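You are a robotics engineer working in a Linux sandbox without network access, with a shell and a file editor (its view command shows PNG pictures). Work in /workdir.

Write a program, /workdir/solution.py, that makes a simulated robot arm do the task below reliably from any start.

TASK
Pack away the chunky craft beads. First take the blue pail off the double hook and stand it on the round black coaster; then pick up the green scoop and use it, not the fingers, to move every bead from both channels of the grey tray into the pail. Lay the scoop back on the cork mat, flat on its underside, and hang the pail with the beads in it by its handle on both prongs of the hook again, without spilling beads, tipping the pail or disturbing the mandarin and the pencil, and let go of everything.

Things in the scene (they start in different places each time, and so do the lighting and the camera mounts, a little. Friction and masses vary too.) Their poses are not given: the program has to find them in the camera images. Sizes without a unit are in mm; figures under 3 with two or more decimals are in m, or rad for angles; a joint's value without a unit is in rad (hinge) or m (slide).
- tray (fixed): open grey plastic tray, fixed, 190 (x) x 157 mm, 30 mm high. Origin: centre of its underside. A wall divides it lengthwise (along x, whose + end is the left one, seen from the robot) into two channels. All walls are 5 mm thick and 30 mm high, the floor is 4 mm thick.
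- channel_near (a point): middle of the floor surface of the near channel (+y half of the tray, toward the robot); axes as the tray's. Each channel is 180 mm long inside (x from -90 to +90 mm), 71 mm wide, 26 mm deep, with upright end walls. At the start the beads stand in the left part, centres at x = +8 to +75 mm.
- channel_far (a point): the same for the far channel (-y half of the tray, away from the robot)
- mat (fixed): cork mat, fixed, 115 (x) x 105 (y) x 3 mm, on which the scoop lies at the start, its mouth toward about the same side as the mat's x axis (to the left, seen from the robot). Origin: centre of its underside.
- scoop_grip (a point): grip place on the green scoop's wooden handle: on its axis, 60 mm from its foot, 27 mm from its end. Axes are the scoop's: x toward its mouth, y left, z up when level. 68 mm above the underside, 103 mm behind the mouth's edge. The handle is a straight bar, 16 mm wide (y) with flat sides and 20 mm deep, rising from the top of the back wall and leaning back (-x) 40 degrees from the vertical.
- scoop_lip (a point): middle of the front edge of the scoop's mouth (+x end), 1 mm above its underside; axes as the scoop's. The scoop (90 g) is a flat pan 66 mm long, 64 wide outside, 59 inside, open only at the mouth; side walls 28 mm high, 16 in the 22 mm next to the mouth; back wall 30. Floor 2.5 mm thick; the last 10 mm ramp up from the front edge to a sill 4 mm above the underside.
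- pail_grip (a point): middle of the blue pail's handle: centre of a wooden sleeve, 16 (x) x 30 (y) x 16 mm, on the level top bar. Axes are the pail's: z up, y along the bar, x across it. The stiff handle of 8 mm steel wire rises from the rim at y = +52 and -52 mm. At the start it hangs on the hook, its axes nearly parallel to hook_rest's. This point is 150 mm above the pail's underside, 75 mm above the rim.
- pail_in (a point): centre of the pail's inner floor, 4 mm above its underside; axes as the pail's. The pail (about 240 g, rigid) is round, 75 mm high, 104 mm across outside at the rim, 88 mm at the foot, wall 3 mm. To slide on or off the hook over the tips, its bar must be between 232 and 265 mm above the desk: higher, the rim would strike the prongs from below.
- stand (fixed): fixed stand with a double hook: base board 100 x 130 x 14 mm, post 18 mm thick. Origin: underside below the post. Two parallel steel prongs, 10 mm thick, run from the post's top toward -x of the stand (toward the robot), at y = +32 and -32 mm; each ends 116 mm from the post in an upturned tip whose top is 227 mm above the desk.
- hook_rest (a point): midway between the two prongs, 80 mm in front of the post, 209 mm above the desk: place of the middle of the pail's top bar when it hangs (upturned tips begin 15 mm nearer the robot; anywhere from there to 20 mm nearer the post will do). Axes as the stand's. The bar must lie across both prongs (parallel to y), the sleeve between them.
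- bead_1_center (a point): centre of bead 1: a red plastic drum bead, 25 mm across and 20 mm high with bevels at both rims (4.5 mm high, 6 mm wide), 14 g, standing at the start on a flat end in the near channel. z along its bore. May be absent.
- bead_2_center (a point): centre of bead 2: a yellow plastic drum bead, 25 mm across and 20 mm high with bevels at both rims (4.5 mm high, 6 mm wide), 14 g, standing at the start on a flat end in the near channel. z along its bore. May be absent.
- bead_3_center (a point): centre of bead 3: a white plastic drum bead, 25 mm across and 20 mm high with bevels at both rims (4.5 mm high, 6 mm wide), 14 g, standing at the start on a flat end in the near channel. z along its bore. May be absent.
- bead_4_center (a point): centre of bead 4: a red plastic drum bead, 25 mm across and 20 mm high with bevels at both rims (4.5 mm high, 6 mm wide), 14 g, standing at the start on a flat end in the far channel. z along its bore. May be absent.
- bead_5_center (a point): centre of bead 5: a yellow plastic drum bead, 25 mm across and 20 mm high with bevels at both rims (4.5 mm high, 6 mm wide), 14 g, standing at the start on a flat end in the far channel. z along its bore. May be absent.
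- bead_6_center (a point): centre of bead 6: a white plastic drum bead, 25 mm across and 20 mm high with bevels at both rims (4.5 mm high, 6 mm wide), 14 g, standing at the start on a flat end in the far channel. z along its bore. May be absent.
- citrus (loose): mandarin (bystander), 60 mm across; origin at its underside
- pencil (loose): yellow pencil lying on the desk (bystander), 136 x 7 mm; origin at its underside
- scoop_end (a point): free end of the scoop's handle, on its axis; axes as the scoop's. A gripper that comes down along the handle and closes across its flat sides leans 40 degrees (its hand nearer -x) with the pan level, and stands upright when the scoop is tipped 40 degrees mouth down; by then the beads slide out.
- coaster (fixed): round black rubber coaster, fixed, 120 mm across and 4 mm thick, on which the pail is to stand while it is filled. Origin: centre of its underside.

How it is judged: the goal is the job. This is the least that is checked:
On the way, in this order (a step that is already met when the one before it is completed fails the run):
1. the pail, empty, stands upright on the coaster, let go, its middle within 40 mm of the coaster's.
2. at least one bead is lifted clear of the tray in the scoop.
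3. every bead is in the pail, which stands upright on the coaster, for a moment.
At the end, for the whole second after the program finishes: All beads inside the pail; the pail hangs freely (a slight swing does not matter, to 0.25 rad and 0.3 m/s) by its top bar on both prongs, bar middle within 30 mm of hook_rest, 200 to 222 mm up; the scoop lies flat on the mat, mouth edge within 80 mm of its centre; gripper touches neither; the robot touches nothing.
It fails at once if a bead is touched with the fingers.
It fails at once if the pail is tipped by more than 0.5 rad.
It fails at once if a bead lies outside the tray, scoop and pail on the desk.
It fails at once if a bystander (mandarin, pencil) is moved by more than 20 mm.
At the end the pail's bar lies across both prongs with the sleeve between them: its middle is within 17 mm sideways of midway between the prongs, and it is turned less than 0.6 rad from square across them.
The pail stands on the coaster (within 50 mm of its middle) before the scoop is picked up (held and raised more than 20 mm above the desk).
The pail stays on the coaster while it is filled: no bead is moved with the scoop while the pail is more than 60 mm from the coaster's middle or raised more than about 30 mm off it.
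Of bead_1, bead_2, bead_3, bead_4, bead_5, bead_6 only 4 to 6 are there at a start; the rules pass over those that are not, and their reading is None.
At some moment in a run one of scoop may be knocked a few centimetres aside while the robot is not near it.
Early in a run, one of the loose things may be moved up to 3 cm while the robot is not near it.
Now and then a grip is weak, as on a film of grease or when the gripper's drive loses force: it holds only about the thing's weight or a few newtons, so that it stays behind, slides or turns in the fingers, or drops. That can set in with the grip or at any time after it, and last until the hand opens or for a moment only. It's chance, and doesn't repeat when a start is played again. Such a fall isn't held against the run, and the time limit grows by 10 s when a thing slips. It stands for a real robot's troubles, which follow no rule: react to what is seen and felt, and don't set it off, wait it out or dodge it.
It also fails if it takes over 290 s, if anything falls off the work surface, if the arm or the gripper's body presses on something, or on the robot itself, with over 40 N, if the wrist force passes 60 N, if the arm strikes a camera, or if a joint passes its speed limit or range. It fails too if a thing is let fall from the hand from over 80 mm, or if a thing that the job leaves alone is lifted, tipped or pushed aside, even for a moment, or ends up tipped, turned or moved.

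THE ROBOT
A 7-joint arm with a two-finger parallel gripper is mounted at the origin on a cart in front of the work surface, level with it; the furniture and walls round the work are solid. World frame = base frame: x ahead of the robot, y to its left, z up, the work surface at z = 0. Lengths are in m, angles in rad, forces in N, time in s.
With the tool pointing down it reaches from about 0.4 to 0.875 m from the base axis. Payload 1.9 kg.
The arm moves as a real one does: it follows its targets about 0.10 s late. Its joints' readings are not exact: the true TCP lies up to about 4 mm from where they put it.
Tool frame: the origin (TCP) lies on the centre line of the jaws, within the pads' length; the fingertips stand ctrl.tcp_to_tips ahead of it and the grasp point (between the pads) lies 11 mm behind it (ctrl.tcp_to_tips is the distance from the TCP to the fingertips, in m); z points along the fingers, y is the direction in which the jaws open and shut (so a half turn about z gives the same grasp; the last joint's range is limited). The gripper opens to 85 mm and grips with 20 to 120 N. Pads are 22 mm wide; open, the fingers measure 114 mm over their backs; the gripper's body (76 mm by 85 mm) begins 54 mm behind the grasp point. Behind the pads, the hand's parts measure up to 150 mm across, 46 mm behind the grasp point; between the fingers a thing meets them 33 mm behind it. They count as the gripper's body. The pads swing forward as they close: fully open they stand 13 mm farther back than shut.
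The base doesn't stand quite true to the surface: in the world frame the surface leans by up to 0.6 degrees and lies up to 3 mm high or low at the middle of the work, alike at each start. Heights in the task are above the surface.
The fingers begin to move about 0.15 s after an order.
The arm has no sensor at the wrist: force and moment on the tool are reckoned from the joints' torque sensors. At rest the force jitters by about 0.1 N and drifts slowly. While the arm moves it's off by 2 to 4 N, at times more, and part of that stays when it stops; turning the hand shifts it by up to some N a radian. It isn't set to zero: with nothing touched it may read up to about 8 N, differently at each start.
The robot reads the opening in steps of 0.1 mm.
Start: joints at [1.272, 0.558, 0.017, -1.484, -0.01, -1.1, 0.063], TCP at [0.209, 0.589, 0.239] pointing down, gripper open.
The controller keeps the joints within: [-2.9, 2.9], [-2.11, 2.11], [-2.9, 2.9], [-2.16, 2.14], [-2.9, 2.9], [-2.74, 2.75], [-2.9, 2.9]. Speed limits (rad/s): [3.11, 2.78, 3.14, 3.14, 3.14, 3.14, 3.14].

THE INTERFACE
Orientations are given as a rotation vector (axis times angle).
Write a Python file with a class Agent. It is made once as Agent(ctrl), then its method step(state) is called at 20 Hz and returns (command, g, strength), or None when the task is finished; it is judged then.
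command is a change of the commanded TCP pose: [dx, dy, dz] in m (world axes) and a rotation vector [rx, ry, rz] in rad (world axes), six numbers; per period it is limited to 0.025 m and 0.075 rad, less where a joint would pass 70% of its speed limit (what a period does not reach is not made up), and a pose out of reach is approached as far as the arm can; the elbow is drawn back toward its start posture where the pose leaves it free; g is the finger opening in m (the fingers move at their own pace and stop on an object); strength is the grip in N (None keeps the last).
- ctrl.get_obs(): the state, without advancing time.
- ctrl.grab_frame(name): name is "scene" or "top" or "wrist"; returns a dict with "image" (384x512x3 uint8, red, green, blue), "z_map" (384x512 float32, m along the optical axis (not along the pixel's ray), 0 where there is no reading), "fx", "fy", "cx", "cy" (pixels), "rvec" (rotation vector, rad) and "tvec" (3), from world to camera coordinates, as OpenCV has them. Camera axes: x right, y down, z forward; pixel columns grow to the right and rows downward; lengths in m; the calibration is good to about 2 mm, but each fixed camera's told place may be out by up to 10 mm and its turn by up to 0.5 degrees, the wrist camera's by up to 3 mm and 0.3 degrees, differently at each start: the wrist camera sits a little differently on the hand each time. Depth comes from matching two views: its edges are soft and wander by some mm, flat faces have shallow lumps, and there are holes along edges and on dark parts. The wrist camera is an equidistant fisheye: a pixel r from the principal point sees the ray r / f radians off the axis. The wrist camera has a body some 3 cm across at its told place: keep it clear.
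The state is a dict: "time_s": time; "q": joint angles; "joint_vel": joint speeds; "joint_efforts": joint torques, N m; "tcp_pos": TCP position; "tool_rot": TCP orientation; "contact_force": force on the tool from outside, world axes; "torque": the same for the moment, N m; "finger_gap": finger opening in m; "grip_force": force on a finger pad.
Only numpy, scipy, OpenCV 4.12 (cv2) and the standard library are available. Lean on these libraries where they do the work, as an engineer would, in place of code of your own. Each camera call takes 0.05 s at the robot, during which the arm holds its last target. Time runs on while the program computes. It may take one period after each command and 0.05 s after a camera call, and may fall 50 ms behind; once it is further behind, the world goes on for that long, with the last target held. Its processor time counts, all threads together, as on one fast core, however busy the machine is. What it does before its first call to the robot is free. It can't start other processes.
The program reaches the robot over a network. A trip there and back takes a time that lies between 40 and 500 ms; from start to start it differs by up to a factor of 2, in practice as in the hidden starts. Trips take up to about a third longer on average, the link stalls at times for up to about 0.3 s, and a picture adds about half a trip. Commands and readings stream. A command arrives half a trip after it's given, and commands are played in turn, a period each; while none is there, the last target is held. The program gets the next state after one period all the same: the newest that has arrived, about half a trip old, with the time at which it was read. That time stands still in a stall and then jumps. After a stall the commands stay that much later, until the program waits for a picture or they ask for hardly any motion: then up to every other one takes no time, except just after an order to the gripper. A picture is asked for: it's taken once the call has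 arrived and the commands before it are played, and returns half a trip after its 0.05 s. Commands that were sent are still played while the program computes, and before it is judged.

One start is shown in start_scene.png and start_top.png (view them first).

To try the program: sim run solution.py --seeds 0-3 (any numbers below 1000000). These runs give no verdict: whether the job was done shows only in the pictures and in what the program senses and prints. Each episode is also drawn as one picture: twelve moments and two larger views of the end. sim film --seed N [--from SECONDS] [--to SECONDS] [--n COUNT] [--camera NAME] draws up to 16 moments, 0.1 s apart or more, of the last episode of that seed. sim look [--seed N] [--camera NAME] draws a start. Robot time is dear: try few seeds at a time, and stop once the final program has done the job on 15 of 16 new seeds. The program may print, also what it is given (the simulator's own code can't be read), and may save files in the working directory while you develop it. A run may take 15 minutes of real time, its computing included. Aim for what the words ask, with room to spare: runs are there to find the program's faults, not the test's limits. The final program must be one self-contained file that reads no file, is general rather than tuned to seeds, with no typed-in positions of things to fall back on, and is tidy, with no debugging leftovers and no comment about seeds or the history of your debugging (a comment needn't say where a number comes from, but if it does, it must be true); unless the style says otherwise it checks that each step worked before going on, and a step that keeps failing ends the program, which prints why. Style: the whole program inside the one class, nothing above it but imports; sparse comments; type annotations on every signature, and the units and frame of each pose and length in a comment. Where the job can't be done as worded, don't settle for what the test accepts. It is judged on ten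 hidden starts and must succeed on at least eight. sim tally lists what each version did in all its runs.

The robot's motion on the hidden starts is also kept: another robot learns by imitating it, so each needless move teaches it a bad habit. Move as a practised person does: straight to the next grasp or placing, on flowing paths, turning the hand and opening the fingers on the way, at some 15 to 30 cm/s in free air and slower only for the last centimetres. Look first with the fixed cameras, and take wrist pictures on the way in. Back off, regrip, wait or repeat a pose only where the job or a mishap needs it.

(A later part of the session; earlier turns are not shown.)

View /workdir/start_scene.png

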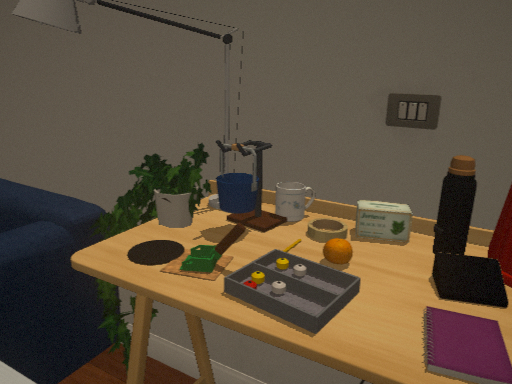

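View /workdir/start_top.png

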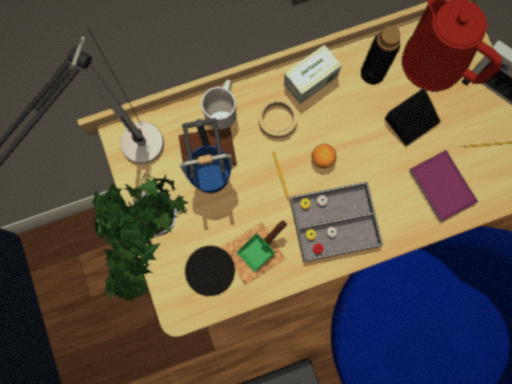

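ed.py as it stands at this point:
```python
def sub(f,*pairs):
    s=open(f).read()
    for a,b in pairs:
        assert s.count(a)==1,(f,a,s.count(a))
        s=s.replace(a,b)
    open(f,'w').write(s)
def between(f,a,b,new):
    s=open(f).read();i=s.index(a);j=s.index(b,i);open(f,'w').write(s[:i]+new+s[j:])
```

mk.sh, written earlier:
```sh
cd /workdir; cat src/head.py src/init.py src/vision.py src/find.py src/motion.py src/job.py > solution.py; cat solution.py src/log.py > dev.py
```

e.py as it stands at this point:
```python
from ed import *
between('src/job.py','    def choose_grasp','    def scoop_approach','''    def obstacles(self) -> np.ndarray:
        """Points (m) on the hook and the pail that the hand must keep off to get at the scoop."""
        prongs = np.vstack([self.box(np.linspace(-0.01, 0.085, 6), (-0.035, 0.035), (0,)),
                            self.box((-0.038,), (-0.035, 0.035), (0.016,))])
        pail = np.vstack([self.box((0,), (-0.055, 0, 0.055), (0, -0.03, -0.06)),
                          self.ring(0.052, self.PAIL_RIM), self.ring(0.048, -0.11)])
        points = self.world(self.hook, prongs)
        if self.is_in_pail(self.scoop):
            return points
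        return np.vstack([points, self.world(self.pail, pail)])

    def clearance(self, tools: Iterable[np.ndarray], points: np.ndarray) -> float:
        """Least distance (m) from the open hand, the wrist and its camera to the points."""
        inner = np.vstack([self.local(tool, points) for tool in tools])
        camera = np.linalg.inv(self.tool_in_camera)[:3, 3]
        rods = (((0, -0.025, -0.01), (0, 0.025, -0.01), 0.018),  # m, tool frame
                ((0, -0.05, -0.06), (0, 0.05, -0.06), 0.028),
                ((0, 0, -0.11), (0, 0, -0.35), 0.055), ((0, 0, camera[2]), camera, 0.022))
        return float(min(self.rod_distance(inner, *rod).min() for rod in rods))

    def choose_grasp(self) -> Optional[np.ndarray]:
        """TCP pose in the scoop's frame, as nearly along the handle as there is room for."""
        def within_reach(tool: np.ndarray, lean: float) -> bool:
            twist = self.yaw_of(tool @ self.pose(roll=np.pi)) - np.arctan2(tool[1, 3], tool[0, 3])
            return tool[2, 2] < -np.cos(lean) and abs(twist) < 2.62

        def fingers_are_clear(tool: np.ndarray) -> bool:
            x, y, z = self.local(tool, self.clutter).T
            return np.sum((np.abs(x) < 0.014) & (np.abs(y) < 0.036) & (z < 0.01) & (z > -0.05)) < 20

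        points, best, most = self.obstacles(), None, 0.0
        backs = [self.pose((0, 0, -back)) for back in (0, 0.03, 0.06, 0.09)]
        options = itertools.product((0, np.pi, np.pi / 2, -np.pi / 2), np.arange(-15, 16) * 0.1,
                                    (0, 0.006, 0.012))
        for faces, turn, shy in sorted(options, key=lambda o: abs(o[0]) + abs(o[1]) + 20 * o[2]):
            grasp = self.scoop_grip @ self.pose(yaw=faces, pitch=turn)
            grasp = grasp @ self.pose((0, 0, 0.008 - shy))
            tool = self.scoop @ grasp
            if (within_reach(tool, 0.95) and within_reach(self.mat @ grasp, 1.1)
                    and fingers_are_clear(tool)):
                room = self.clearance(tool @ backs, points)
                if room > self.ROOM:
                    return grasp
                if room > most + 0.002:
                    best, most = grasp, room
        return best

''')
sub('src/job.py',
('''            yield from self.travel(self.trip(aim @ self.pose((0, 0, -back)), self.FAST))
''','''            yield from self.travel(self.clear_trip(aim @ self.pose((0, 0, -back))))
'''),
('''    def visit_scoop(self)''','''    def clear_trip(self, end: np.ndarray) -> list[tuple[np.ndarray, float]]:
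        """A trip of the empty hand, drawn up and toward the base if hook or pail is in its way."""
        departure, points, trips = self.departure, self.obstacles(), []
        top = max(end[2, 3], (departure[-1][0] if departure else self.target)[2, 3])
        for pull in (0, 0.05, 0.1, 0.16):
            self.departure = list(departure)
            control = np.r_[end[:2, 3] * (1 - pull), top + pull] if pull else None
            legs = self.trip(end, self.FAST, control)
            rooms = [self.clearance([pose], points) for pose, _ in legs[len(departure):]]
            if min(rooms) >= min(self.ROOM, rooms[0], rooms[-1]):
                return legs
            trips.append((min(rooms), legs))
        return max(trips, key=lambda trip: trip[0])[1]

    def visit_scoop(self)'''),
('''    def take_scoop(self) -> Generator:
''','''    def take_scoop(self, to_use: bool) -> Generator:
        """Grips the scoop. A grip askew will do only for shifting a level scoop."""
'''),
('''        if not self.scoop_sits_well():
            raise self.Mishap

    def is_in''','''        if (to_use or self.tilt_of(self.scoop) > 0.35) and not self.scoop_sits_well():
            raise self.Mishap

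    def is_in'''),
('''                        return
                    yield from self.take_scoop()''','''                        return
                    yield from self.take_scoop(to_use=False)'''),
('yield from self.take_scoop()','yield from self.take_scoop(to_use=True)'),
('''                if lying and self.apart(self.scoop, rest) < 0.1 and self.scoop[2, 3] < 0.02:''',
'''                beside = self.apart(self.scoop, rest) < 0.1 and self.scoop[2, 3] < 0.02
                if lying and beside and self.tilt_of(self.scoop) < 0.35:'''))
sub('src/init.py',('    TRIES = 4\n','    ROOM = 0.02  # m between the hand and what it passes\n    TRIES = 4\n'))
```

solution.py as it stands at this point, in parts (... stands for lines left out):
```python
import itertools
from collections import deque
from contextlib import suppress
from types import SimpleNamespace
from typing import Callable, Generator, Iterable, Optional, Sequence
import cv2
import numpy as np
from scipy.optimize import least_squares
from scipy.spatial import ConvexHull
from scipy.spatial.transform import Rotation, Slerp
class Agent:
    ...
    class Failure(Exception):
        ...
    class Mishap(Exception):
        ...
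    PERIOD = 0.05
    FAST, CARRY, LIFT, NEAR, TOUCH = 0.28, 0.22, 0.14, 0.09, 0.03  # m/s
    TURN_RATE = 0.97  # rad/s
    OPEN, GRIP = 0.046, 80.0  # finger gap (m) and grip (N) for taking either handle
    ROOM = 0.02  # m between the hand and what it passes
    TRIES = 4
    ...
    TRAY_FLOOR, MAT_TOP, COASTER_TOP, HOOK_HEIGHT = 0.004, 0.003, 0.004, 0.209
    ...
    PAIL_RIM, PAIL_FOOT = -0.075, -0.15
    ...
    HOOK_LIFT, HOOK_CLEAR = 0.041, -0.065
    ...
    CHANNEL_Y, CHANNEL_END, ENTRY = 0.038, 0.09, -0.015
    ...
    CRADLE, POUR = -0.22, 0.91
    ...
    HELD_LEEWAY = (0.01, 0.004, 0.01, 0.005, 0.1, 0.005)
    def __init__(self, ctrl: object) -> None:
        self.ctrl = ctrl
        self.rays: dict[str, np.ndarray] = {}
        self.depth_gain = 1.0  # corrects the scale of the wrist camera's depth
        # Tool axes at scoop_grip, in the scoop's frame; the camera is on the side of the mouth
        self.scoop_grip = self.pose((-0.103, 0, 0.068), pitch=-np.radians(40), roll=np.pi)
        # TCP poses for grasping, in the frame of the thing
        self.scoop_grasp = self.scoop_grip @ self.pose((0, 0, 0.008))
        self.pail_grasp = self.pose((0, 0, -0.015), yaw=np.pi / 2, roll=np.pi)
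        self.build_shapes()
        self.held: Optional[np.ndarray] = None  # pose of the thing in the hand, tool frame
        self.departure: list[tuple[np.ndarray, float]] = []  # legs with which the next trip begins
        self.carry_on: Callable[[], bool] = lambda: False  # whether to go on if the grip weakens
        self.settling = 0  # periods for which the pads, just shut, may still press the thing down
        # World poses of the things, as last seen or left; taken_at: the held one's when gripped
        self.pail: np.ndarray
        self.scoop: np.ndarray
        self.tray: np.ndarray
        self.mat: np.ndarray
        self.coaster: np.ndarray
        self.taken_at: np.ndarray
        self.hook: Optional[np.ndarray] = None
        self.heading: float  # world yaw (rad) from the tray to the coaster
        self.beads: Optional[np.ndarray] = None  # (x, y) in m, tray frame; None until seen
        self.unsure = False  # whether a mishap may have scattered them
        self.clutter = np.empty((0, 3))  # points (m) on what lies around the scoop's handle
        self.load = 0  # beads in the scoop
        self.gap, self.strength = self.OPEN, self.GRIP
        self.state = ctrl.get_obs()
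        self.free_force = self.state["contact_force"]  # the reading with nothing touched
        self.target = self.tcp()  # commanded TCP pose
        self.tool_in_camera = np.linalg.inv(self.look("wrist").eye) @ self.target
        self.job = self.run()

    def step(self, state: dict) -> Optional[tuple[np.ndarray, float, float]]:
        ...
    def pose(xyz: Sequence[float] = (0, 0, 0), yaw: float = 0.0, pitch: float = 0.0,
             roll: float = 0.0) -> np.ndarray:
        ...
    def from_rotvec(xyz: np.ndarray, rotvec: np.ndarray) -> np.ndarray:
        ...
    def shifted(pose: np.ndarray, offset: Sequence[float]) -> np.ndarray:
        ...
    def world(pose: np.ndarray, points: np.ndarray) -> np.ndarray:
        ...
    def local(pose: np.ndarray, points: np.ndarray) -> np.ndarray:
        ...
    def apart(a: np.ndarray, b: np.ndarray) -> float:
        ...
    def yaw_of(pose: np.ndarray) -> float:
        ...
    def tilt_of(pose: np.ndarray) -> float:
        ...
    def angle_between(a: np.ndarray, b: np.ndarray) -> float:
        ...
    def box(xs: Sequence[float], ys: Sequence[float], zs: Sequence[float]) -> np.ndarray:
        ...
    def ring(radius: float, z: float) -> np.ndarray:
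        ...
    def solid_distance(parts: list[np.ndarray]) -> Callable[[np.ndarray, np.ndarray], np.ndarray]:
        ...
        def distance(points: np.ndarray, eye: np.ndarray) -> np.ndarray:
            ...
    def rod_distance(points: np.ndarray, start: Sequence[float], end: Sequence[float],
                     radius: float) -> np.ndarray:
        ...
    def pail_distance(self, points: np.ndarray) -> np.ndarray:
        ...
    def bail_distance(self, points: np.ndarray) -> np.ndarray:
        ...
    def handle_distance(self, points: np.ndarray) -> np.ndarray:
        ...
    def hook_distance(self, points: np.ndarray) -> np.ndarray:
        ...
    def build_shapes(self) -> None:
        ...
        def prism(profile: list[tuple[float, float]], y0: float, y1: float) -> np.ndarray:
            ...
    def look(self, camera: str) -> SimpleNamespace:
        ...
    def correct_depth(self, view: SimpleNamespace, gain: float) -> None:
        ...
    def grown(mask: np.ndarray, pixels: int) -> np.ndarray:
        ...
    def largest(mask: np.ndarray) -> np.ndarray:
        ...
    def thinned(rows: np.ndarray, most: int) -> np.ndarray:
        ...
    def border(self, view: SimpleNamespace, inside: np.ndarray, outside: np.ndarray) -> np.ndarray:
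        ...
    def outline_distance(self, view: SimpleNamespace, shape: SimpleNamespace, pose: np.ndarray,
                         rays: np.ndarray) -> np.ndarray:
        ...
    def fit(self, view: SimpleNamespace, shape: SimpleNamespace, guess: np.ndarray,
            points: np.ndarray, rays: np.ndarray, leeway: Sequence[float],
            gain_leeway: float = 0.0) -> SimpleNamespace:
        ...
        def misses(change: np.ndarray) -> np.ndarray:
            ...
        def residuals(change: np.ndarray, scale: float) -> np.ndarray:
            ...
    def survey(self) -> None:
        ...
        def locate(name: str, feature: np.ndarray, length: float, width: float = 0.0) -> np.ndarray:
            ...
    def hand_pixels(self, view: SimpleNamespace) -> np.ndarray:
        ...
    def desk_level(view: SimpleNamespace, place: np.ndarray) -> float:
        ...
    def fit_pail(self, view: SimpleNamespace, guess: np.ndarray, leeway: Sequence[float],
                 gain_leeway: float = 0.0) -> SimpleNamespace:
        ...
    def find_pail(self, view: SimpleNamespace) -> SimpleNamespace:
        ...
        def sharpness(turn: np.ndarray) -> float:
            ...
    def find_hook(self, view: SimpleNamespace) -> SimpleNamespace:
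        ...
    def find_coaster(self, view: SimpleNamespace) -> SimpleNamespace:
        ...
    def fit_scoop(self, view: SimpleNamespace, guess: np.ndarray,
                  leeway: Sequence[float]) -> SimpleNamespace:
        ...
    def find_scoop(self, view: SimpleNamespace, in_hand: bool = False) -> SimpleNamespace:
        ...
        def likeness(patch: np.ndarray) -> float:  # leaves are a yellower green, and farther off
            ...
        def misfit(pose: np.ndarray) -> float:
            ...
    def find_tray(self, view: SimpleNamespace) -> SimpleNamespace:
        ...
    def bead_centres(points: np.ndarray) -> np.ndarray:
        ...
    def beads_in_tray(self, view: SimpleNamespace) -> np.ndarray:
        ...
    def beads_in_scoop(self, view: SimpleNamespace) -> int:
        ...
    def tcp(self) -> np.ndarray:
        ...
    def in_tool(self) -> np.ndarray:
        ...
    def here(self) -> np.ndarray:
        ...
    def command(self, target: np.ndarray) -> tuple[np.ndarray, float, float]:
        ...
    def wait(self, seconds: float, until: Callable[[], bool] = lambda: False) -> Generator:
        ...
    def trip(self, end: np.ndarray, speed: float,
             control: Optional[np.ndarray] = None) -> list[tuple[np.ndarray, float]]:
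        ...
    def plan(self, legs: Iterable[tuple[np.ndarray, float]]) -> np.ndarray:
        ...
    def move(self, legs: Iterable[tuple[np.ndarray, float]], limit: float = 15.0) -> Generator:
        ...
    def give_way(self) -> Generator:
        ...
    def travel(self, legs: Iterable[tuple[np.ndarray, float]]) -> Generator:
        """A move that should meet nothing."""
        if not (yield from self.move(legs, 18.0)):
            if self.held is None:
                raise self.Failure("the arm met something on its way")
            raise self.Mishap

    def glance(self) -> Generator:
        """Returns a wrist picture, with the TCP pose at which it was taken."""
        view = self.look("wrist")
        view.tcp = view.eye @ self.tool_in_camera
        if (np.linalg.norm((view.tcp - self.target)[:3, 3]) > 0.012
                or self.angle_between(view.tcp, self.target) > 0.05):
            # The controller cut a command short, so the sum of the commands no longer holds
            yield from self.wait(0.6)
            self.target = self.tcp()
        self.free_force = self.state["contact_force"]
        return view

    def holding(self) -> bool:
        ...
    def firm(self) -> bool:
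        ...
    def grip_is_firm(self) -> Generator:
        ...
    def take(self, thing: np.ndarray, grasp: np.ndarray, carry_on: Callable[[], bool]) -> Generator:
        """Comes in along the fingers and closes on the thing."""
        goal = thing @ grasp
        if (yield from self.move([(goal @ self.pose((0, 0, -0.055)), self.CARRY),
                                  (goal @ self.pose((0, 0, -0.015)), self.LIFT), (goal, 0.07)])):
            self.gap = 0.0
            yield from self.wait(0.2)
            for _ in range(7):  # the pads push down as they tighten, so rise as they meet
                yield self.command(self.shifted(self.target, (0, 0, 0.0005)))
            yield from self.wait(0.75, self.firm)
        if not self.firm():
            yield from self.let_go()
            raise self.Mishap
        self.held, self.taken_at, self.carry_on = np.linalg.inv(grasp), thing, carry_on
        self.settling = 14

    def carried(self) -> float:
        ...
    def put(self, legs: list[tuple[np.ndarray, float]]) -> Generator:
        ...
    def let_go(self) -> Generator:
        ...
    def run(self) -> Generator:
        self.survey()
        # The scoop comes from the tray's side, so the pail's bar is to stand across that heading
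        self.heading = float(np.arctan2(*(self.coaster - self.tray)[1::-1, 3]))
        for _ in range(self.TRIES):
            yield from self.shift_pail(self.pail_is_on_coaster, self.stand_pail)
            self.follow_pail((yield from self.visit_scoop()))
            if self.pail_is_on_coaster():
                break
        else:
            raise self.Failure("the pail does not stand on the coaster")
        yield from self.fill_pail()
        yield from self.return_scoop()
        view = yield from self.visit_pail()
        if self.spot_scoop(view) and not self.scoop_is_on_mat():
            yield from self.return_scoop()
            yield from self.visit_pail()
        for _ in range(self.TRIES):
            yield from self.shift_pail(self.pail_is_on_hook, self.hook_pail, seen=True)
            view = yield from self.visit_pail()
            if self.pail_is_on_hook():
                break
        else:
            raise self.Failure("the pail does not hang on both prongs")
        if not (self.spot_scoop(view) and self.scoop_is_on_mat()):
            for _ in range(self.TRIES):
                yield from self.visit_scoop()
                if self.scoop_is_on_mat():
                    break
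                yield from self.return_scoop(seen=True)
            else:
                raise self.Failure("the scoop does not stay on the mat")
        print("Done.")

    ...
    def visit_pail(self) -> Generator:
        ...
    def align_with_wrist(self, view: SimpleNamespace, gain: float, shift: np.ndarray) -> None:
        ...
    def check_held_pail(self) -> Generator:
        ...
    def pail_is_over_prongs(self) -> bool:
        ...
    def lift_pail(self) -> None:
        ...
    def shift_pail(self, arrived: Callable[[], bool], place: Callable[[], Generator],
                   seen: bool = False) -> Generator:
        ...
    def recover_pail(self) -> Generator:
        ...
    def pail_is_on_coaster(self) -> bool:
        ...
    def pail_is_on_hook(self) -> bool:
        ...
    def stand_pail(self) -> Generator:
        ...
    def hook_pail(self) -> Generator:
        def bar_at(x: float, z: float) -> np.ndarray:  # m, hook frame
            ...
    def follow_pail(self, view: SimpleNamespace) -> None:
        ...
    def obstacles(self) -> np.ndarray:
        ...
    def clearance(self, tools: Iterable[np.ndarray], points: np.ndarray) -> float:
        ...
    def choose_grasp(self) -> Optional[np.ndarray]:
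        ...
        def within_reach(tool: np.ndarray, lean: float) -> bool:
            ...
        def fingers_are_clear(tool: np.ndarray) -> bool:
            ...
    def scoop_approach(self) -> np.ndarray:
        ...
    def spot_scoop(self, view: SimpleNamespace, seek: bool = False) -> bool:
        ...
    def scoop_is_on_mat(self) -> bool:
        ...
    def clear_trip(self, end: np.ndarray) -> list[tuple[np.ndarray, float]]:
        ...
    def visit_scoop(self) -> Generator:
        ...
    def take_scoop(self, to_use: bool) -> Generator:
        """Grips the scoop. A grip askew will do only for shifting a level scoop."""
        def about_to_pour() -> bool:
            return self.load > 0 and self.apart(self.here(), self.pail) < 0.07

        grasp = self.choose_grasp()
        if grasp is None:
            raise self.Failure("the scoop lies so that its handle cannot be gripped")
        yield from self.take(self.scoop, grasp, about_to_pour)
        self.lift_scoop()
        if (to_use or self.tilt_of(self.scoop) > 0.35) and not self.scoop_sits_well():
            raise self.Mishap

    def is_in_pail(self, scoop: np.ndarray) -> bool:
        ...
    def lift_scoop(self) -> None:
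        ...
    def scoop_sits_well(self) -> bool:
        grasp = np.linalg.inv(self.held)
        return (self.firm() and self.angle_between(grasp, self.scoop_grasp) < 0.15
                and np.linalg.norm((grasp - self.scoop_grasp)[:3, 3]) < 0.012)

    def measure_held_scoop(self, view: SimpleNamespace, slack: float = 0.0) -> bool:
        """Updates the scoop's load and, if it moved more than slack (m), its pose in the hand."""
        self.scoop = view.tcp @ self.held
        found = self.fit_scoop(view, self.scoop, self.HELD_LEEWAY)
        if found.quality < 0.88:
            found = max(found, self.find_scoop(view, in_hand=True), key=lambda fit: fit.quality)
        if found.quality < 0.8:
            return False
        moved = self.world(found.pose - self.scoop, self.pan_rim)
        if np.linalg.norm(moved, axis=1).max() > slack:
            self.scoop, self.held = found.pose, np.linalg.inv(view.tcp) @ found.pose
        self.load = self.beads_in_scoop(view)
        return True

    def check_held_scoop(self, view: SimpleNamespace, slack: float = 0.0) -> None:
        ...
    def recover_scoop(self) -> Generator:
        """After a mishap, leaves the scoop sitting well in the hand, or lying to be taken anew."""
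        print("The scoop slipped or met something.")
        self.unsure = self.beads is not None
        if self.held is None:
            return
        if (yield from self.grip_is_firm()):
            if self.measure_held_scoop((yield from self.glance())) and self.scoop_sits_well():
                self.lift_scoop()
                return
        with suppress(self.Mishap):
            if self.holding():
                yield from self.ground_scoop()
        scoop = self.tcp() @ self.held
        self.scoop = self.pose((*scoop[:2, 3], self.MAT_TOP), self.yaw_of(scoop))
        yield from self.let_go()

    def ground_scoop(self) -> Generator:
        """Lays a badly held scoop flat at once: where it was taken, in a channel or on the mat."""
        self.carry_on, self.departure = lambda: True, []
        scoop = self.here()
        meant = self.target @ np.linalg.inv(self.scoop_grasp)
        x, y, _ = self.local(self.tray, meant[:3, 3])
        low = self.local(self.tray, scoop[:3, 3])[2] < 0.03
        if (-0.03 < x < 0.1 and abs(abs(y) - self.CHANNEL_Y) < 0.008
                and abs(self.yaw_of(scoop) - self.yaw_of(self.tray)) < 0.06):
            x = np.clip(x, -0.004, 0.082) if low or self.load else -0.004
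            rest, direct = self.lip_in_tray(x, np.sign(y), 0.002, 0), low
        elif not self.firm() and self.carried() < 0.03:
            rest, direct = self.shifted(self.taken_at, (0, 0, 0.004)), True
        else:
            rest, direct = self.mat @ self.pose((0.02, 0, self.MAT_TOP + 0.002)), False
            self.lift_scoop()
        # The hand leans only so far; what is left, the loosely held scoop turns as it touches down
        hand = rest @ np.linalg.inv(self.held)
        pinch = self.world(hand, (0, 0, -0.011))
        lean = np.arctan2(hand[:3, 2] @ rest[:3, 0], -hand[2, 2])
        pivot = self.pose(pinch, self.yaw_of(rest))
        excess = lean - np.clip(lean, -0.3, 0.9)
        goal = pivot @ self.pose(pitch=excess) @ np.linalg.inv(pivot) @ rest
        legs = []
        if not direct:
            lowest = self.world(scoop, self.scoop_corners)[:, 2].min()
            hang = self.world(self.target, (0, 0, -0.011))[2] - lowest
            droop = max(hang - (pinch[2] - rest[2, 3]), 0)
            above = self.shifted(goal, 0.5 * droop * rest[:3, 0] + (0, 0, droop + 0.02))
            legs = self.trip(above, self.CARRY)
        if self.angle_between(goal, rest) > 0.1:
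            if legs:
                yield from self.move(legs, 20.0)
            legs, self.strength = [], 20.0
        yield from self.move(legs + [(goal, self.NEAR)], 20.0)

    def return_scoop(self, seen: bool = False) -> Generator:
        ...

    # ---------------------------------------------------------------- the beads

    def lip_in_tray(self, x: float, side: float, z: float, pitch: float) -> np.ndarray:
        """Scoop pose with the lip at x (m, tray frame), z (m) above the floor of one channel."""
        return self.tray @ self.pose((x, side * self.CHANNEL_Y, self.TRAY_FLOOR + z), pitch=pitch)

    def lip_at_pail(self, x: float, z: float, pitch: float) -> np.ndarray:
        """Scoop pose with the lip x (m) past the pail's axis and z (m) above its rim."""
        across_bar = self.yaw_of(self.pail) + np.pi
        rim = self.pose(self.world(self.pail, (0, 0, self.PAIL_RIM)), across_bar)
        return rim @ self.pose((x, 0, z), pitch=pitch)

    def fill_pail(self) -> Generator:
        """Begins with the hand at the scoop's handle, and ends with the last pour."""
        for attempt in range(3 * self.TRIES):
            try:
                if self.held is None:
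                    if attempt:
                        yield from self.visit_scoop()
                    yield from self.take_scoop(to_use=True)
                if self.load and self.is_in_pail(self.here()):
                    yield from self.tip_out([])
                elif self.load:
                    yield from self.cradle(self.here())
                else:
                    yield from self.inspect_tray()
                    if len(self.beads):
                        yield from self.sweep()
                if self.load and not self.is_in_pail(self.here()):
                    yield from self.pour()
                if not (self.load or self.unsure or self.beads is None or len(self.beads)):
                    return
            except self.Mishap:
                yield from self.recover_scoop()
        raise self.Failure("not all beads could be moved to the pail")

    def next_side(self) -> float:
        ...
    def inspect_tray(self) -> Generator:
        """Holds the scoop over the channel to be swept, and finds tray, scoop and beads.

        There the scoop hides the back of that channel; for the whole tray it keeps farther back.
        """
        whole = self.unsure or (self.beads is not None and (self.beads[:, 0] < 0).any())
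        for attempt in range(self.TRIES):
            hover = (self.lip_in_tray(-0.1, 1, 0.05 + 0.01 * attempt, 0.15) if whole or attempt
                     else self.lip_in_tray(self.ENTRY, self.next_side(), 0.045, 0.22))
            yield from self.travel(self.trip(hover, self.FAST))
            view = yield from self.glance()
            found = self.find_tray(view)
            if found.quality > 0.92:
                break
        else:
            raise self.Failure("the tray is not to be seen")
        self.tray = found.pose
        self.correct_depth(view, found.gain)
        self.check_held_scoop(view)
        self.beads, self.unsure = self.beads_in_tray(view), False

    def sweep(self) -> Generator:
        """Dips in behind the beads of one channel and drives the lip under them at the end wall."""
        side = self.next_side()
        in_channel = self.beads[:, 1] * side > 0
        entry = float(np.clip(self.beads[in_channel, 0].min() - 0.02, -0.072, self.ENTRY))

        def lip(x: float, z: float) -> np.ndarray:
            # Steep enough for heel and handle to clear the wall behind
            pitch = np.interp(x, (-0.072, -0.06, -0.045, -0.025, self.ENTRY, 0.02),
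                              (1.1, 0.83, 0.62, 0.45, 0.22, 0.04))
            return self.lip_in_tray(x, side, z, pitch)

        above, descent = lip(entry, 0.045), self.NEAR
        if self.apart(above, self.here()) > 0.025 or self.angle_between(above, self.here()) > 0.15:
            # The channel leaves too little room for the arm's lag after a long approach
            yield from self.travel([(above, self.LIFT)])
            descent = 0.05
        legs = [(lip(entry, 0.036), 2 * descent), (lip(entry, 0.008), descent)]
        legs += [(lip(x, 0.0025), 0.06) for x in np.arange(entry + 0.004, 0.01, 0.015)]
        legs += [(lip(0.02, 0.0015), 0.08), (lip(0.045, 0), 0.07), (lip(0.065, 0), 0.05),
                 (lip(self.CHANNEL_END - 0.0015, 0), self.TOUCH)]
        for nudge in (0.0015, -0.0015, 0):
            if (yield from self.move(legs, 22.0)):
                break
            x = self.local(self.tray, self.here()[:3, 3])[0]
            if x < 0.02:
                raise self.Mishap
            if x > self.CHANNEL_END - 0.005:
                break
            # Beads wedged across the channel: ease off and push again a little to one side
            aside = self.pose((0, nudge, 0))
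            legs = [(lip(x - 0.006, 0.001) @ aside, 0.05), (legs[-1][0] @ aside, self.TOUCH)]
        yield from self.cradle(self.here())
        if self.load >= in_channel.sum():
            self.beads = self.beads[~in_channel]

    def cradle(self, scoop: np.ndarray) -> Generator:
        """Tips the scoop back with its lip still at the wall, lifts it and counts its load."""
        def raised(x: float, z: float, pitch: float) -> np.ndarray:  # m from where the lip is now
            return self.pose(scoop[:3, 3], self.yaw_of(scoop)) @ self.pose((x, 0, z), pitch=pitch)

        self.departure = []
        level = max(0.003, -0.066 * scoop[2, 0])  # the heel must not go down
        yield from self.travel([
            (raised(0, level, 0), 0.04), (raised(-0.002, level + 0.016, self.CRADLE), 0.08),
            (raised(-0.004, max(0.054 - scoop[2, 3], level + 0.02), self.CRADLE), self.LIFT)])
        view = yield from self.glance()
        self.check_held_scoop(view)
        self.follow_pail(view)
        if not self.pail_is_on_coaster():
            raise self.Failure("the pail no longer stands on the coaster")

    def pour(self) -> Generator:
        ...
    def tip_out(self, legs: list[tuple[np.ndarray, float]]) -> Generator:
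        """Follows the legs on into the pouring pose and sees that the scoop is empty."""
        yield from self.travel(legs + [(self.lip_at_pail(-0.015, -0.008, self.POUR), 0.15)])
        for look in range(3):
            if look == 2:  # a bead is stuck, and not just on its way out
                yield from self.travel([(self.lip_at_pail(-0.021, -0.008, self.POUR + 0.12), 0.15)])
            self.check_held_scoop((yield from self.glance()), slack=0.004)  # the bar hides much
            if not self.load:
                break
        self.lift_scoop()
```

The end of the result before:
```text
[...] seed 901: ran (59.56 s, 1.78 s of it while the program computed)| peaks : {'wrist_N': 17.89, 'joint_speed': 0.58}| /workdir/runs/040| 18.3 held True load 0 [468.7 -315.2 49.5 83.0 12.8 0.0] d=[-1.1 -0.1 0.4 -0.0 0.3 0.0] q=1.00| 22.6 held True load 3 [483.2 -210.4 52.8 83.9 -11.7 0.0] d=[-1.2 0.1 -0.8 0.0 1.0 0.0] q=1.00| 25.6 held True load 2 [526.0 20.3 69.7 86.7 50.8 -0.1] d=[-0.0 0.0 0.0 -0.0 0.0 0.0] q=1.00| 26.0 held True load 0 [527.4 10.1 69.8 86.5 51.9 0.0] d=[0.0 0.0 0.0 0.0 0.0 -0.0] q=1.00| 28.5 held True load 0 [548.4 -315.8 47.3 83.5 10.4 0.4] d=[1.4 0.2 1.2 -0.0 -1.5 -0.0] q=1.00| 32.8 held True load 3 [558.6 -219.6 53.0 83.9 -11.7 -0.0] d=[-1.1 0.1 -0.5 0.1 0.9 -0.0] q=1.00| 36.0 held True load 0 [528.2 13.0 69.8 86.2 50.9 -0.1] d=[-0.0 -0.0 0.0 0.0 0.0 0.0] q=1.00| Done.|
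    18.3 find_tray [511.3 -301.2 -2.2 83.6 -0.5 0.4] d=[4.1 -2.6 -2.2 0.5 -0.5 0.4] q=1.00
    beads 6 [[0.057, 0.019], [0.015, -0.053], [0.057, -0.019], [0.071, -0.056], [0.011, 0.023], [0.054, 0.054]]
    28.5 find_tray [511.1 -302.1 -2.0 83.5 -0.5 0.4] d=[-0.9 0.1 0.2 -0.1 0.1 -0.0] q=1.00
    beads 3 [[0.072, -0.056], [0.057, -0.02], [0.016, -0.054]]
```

```bash
cd /workdir && python3 -c "
import cv2,numpy as np
a=cv2.imread('pics/part_14_903.png');b=cv2.imread('pics/part_15_903.png');R=[]
for im,(x,y,w,h) in ((a,(125,110,90,75)),(b,(105,70,90,75))):
    T=[cv2.resize(im[r*225+y:r*225+y+h,c*300+x:c*300+x+w],None,fx=3.2,fy=3.2,interpolation=cv2.INTER_CUBIC) for r in range(4) for c in range(4)]
    R+=[np.hstack(T[:8]),np.hstack(T[8:])]
cv2.imwrite('b.png',np.vstack([R[0],R[2],R[1],R[3]]))"
```

View /workdir/b.png

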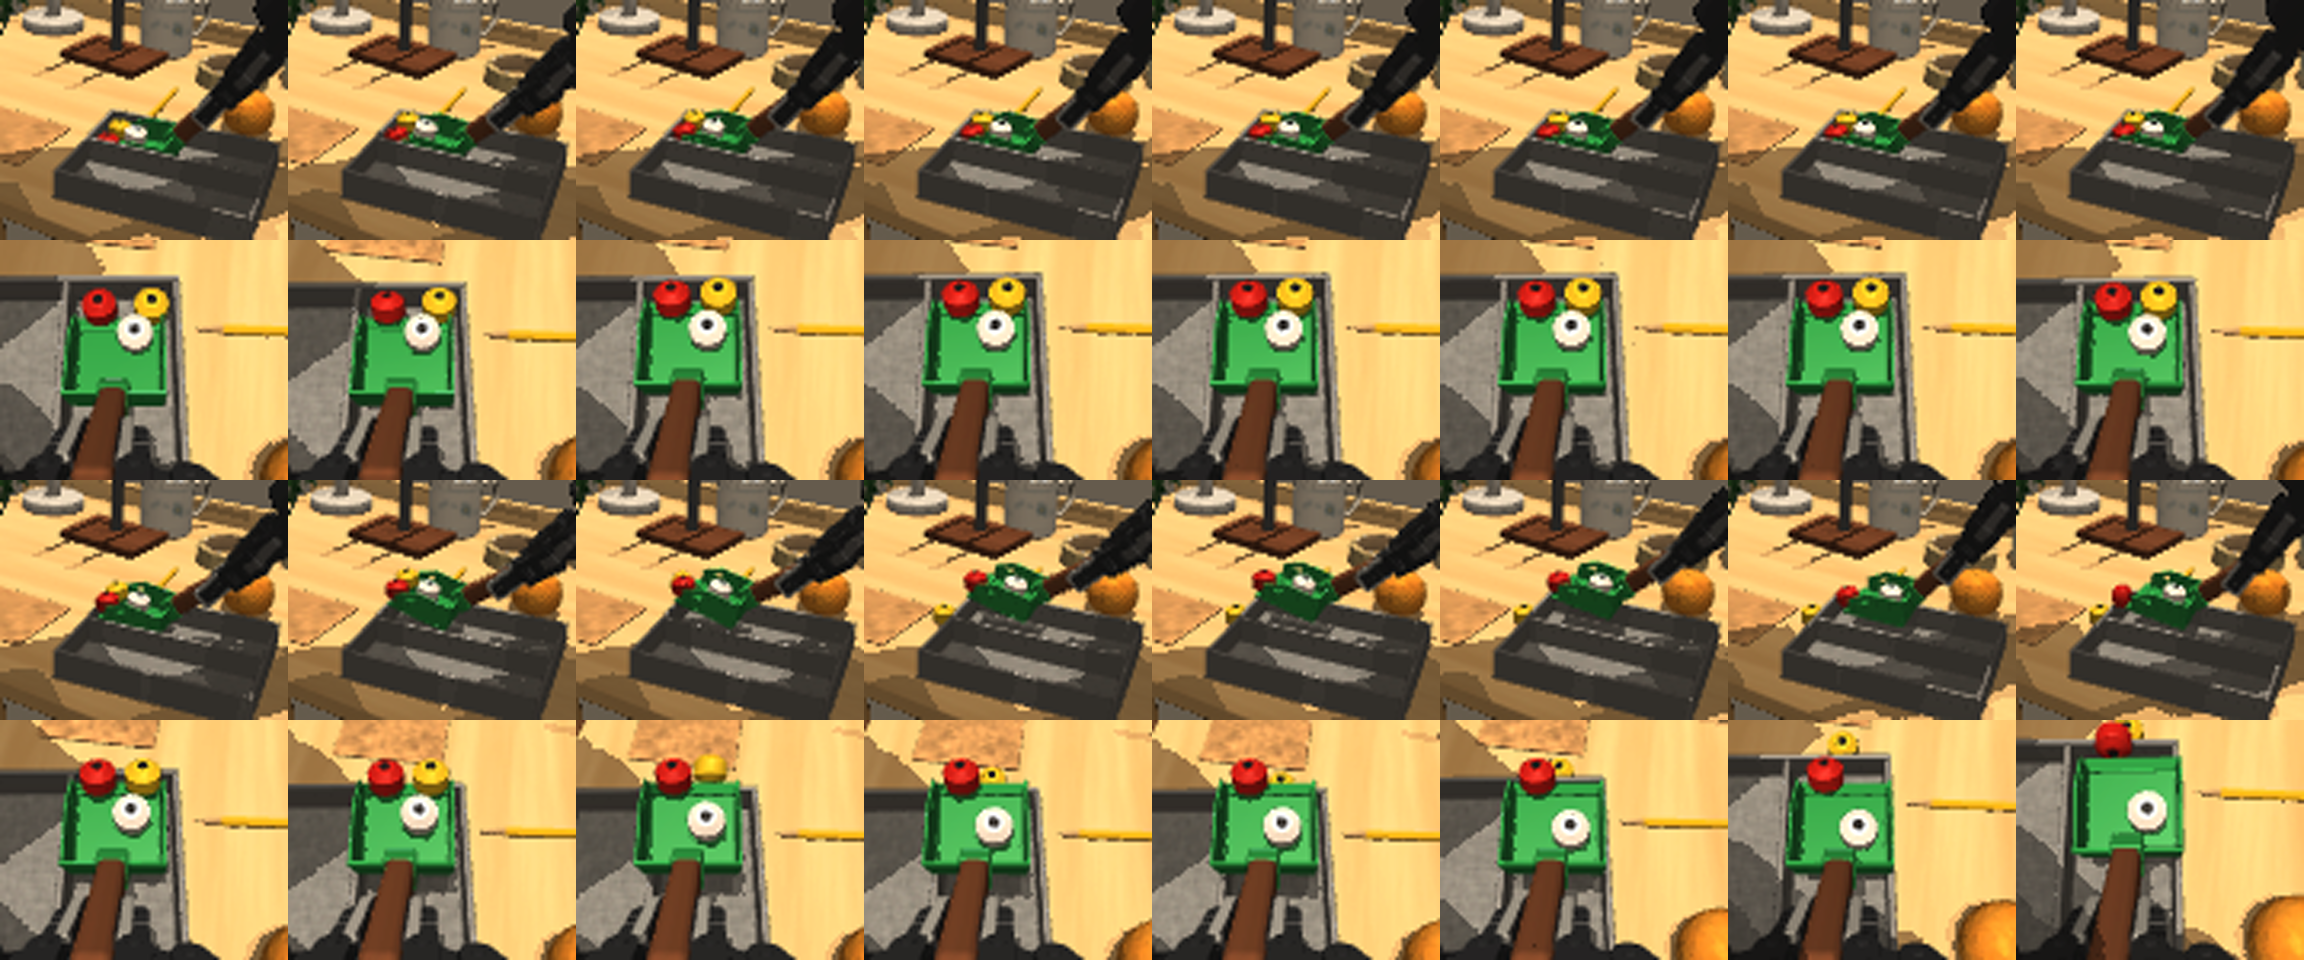

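```bash
cd /workdir && cat > e.py <<'EOF'
from ed import *
between('src/job.py','        legs += [(lip(0.02, 0.0015)','    def cradle','''        legs += [(lip(0.02, 0.0015), 0.08), (lip(0.042, 0), 0.07), (lip(0.06, 0), 0.04),
                 (lip(self.CHANNEL_END - 0.0015, 0), self.TOUCH)]
        yield from self.push_home(side, legs)
        if self.load >= in_channel.sum():
            self.beads = self.beads[~in_channel]

    def push_home(self, side: float, legs: list[tuple[np.ndarray, float]]) -> Generator:
        """Follows the legs, if any, pushes on until the lip is seen at the end wall, and lifts."""
        for nudge in (0.0015, -0.0015, 0.0015, 0):
            free = not legs or (yield from self.move(legs, 22.0))
            if not free and self.local(self.tray, self.here()[:3, 3])[0] < 0.02:
                raise self.Mishap
            self.check_held_scoop((yield from self.glance(touching=free)), slack=0.002)
            x = self.local(self.tray, self.scoop[:3, 3])[0]
            if x > self.CHANNEL_END - 0.006:
                break
            # Beads can wedge across the channel: ease off and push again a little to one side
            aside = self.pose((0, nudge, 0))
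            eased = self.lip_in_tray(x - (0 if free else 0.006), side, 0.001, 0.04)
            home = self.lip_in_tray(self.CHANNEL_END - 0.0015, side, 0, 0.04)
            legs = [(eased @ aside, 0.05), (home @ aside, self.TOUCH)]
        else:  # beads that are only half on the lip must not be lifted along the wall
            yield from self.travel([(self.lip_in_tray(0.035, side, 0.002, 0.04), 0.06)])
        yield from self.cradle(self.here())

''')
sub('src/job.py',
('''        """Dips in behind the beads of one channel and drives the lip under them at the end wall."""''',
 '''        """Dips in behind the beads of one channel and scoops them up against the end wall."""'''),
('''                elif self.load:
                    yield from self.cradle(self.here())
''','''                elif self.load and (side := self.channel_of(self.here(), 0.015)):
                    yield from self.push_home(side, [])
                elif self.load:
                    yield from self.cradle(self.here())
'''),
('''        x, y, _ = self.local(self.tray, meant[:3, 3])
        low = self.local(self.tray, scoop[:3, 3])[2] < 0.03
        if (-0.03 < x < 0.1 and abs(abs(y) - self.CHANNEL_Y) < 0.008
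                and abs(self.yaw_of(scoop) - self.yaw_of(self.tray)) < 0.06):
            x = np.clip(x, -0.004, 0.082) if low or self.load else -0.004
            rest, direct = self.lip_in_tray(x, np.sign(y), 0.002, 0), low
''','''        if side := self.channel_of(meant):
            x, low = self.local(self.tray, meant[:3, 3])[0], self.local(self.tray, scoop[:3, 3])[2] < 0.03
            x = np.clip(x, -0.004, 0.082) if low or self.load else -0.004
            rest, direct = self.lip_in_tray(x, side, 0.002, 0), low
'''.replace('''            x, low = self.local(self.tray, meant[:3, 3])[0], self.local(self.tray, scoop[:3, 3])[2] < 0.03
''','''            x = self.local(self.tray, meant[:3, 3])[0]
            low = self.local(self.tray, scoop[:3, 3])[2] < 0.03
''')),
('''    def lip_at_pail(''','''    def channel_of(self, scoop: np.ndarray, below: float = np.inf) -> float:
        """Side (+1 near, -1 far, else 0) of the channel the scoop is in line with, below z (m)."""
        x, y, z = self.local(self.tray, scoop[:3, 3])
        in_line = abs(abs(y) - self.CHANNEL_Y) < 0.008 and -0.03 < x < 0.1 and z < below
        square = abs(self.yaw_of(scoop) - self.yaw_of(self.tray)) < 0.06
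        return float(np.sign(y)) if in_line and square else 0.0

    def lip_at_pail('''),
('''        return (self.firm() and self.angle_between(grasp, self.scoop_grasp) < 0.15
''','''        return (self.firm() and not self.slid and self.angle_between(grasp, self.scoop_grasp) < 0.15
'''),
('''        moved = self.world(found.pose - self.scoop, self.pan_rim)
        if np.linalg.norm(moved, axis=1).max() > slack:
''','''        moved = np.linalg.norm(self.world(found.pose - self.scoop, self.pan_rim), axis=1).max()
        self.slid |= moved > 0.008
        if moved > slack:
'''),
('''        self.beads, self.unsure = self.beads_in_tray(view), False
''','''        self.beads, self.unsure = self.beads_in_tray(view), False
        self.total = self.total or len(self.beads)
'''),
('''        for look in range(3):
''','''        self.poured += self.load
        for look in range(3):
'''),
('''                break
        self.lift_scoop()''','''                break
        self.poured -= self.load
        self.lift_scoop()'''),
('''        print("Done.")
''','''        if self.poured < self.total:
            raise self.Failure(f"only {self.poured} of {self.total} beads were seen to be poured")
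        print("Done.")
'''))
sub('src/motion.py',
('''    def glance(self) -> Generator:
        """Returns a wrist picture, with the TCP pose at which it was taken."""''',
'''    def glance(self, touching: bool = False) -> Generator:
        """Returns a wrist picture with its TCP pose; unless touching, takes the force as zero."""'''),
('''        self.free_force = self.state["contact_force"]
        return view''','''        if not touching:
            self.free_force = self.state["contact_force"]
        return view'''),
('self.settling = 14','self.settling, self.slid = 14, False'))
sub('src/init.py',
('''        self.load = 0  # beads in the scoop
''','''        self.total = self.load = self.poured = 0  # beads at the start, in the scoop, in the pail
'''),
('''        self.settling = 0''','''        self.slid = False  # whether the scoop has been seen to slide in this grip
        self.settling = 0'''))
EOF
python3 e.py; sh mk.sh; awk 'length>100' solution.py; sed -n '/def fill_pail/,$p' solution.py; grep -h "held True" out_*.txt | python3 -c "
import sys,re,numpy as np
print(np.sort([np.linalg.norm([float(x) for x in re.search(r'd=\[(.*?)\]',l).group(1).split()[:3]]) for l in sys.stdin])[-14:].round(1))"
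```

```text
    def fill_pail(self) -> Generator:
        """Begins with the hand at the scoop's handle, and ends with the last pour."""
        for attempt in range(3 * self.TRIES):
            try:
                if self.held is None:
                    if attempt:
                        yield from self.visit_scoop()
                    yield from self.take_scoop(to_use=True)
                if self.load and self.is_in_pail(self.here()):
                    yield from self.tip_out([])
                elif self.load and (side := self.channel_of(self.here(), 0.015)):
                    yield from self.push_home(side, [])
                elif self.load:
                    yield from self.cradle(self.here())
                else:
                    yield from self.inspect_tray()
                    if len(self.beads):
                        yield from self.sweep()
                if self.load and not self.is_in_pail(self.here()):
                    yield from self.pour()
                if not (self.load or self.unsure or self.beads is None or len(self.beads)):
                    return
            except self.Mishap:
                yield from self.recover_scoop()
        raise self.Failure("not all beads could be moved to the pail")

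    def next_side(self) -> float:
        return 1.0 if self.beads is None or (self.beads[:, 1] > 0).any() else -1.0

    def inspect_tray(self) -> Generator:
        """Holds the scoop over the channel to be swept, and finds tray, scoop and beads.

        There the scoop hides the back of that channel; for the whole tray it keeps farther back.
        """
        whole = self.unsure or (self.beads is not None and (self.beads[:, 0] < 0).any())
        for attempt in range(self.TRIES):
            hover = (self.lip_in_tray(-0.1, 1, 0.05 + 0.01 * attempt, 0.15) if whole or attempt
                     else self.lip_in_tray(self.ENTRY, self.next_side(), 0.045, 0.22))
            yield from self.travel(self.trip(hover, self.FAST))
            view = yield from self.glance()
            found = self.find_tray(view)
            if found.quality > 0.92:
                break
        else:
            raise self.Failure("the tray is not to be seen")
        self.tray = found.pose
        self.correct_depth(view, found.gain)
        self.check_held_scoop(view)
        self.beads, self.unsure = self.beads_in_tray(view), False
        self.total = self.total or len(self.beads)

    def sweep(self) -> Generator:
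        """Dips in behind the beads of one channel and scoops them up against the end wall."""
        side = self.next_side()
        in_channel = self.beads[:, 1] * side > 0
        entry = float(np.clip(self.beads[in_channel, 0].min() - 0.02, -0.072, self.ENTRY))

        def lip(x: float, z: float) -> np.ndarray:
            # Steep enough for heel and handle to clear the wall behind
            pitch = np.interp(x, (-0.072, -0.06, -0.045, -0.025, self.ENTRY, 0.02),
                              (1.1, 0.83, 0.62, 0.45, 0.22, 0.04))
            return self.lip_in_tray(x, side, z, pitch)

        above, descent = lip(entry, 0.045), self.NEAR
        if self.apart(above, self.here()) > 0.025 or self.angle_between(above, self.here()) > 0.15:
            # The channel leaves too little room for the arm's lag after a long approach
            yield from self.travel([(above, self.LIFT)])
            descent = 0.05
        legs = [(lip(entry, 0.036), 2 * descent), (lip(entry, 0.008), descent)]
        legs += [(lip(x, 0.0025), 0.06) for x in np.arange(entry + 0.004, 0.01, 0.015)]
        legs += [(lip(0.02, 0.0015), 0.08), (lip(0.042, 0), 0.07), (lip(0.06, 0), 0.04),
                 (lip(self.CHANNEL_END - 0.0015, 0), self.TOUCH)]
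        yield from self.push_home(side, legs)
        if self.load >= in_channel.sum():
            self.beads = self.beads[~in_channel]

    def push_home(self, side: float, legs: list[tuple[np.ndarray, float]]) -> Generator:
        """Follows the legs, if any, pushes on until the lip is seen at the end wall, and lifts."""
        for nudge in (0.0015, -0.0015, 0.0015, 0):
            free = not legs or (yield from self.move(legs, 22.0))
            if not free and self.local(self.tray, self.here()[:3, 3])[0] < 0.02:
                raise self.Mishap
            self.check_held_scoop((yield from self.glance(touching=free)), slack=0.002)
            x = self.local(self.tray, self.scoop[:3, 3])[0]
            if x > self.CHANNEL_END - 0.006:
                break
            # Beads can wedge across the channel: ease off and push again a little to one side
            aside = self.pose((0, nudge, 0))
            eased = self.lip_in_tray(x - (0 if free else 0.006), side, 0.001, 0.04)
            home = self.lip_in_tray(self.CHANNEL_END - 0.0015, side, 0, 0.04)
            legs = [(eased @ aside, 0.05), (home @ aside, self.TOUCH)]
        else:  # beads that are only half on the lip must not be lifted along the wall
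            yield from self.travel([(self.lip_in_tray(0.035, side, 0.002, 0.04), 0.06)])
        yield from self.cradle(self.here())

    def cradle(self, scoop: np.ndarray) -> Generator:
        """Tips the scoop back with its lip still at the wall, lifts it and counts its load."""
        def raised(x: float, z: float, pitch: float) -> np.ndarray:  # m from where the lip is now
            return self.pose(scoop[:3, 3], self.yaw_of(scoop)) @ self.pose((x, 0, z), pitch=pitch)

        self.departure = []
        level = max(0.003, -0.066 * scoop[2, 0])  # the heel must not go down
        yield from self.travel([
            (raised(0, level, 0), 0.04), (raised(-0.002, level + 0.016, self.CRADLE), 0.08),
            (raised(-0.004, max(0.054 - scoop[2, 3], level + 0.02), self.CRADLE), self.LIFT)])
        view = yield from self.glance()
        self.check_held_scoop(view)
        self.follow_pail(view)
        if not self.pail_is_on_coaster():
            raise self.Failure("the pail no longer stands on the coaster")

    def pour(self) -> Generator:
        """Passes the pan under the bar and tips it out low in the pail."""
        control = self.lip_at_pail(-0.15, 0.028, 0)[:3, 3]
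        legs = self.trip(self.lip_at_pail(-0.075, 0.028, self.CRADLE), self.CARRY, control)
        yield from self.tip_out(legs + [(self.lip_at_pail(-0.04, 0.027, -0.18), 0.16),
                                        (self.lip_at_pail(-0.022, 0.018, 0.0), 0.15),
                                        (self.lip_at_pail(-0.018, 0.008, 0.3), 0.15)])

    def tip_out(self, legs: list[tuple[np.ndarray, float]]) -> Generator:
        """Follows the legs on into the pouring pose and sees that the scoop is empty."""
        yield from self.travel(legs + [(self.lip_at_pail(-0.015, -0.008, self.POUR), 0.15)])
        self.poured += self.load
        for look in range(3):
            if look == 2:  # a bead is stuck, and not just on its way out
                yield from self.travel([(self.lip_at_pail(-0.021, -0.008, self.POUR + 0.12), 0.15)])
            self.check_held_scoop((yield from self.glance()), slack=0.004)  # the bar hides much
            if not self.load:
                break
        self.poured -= self.load
        self.lift_scoop()
[1.8 1.8 1.9 1.9 1.9 1.9 2.1 2.1 2.2 2.3 2.5 2.6 4.3 9.5]
```

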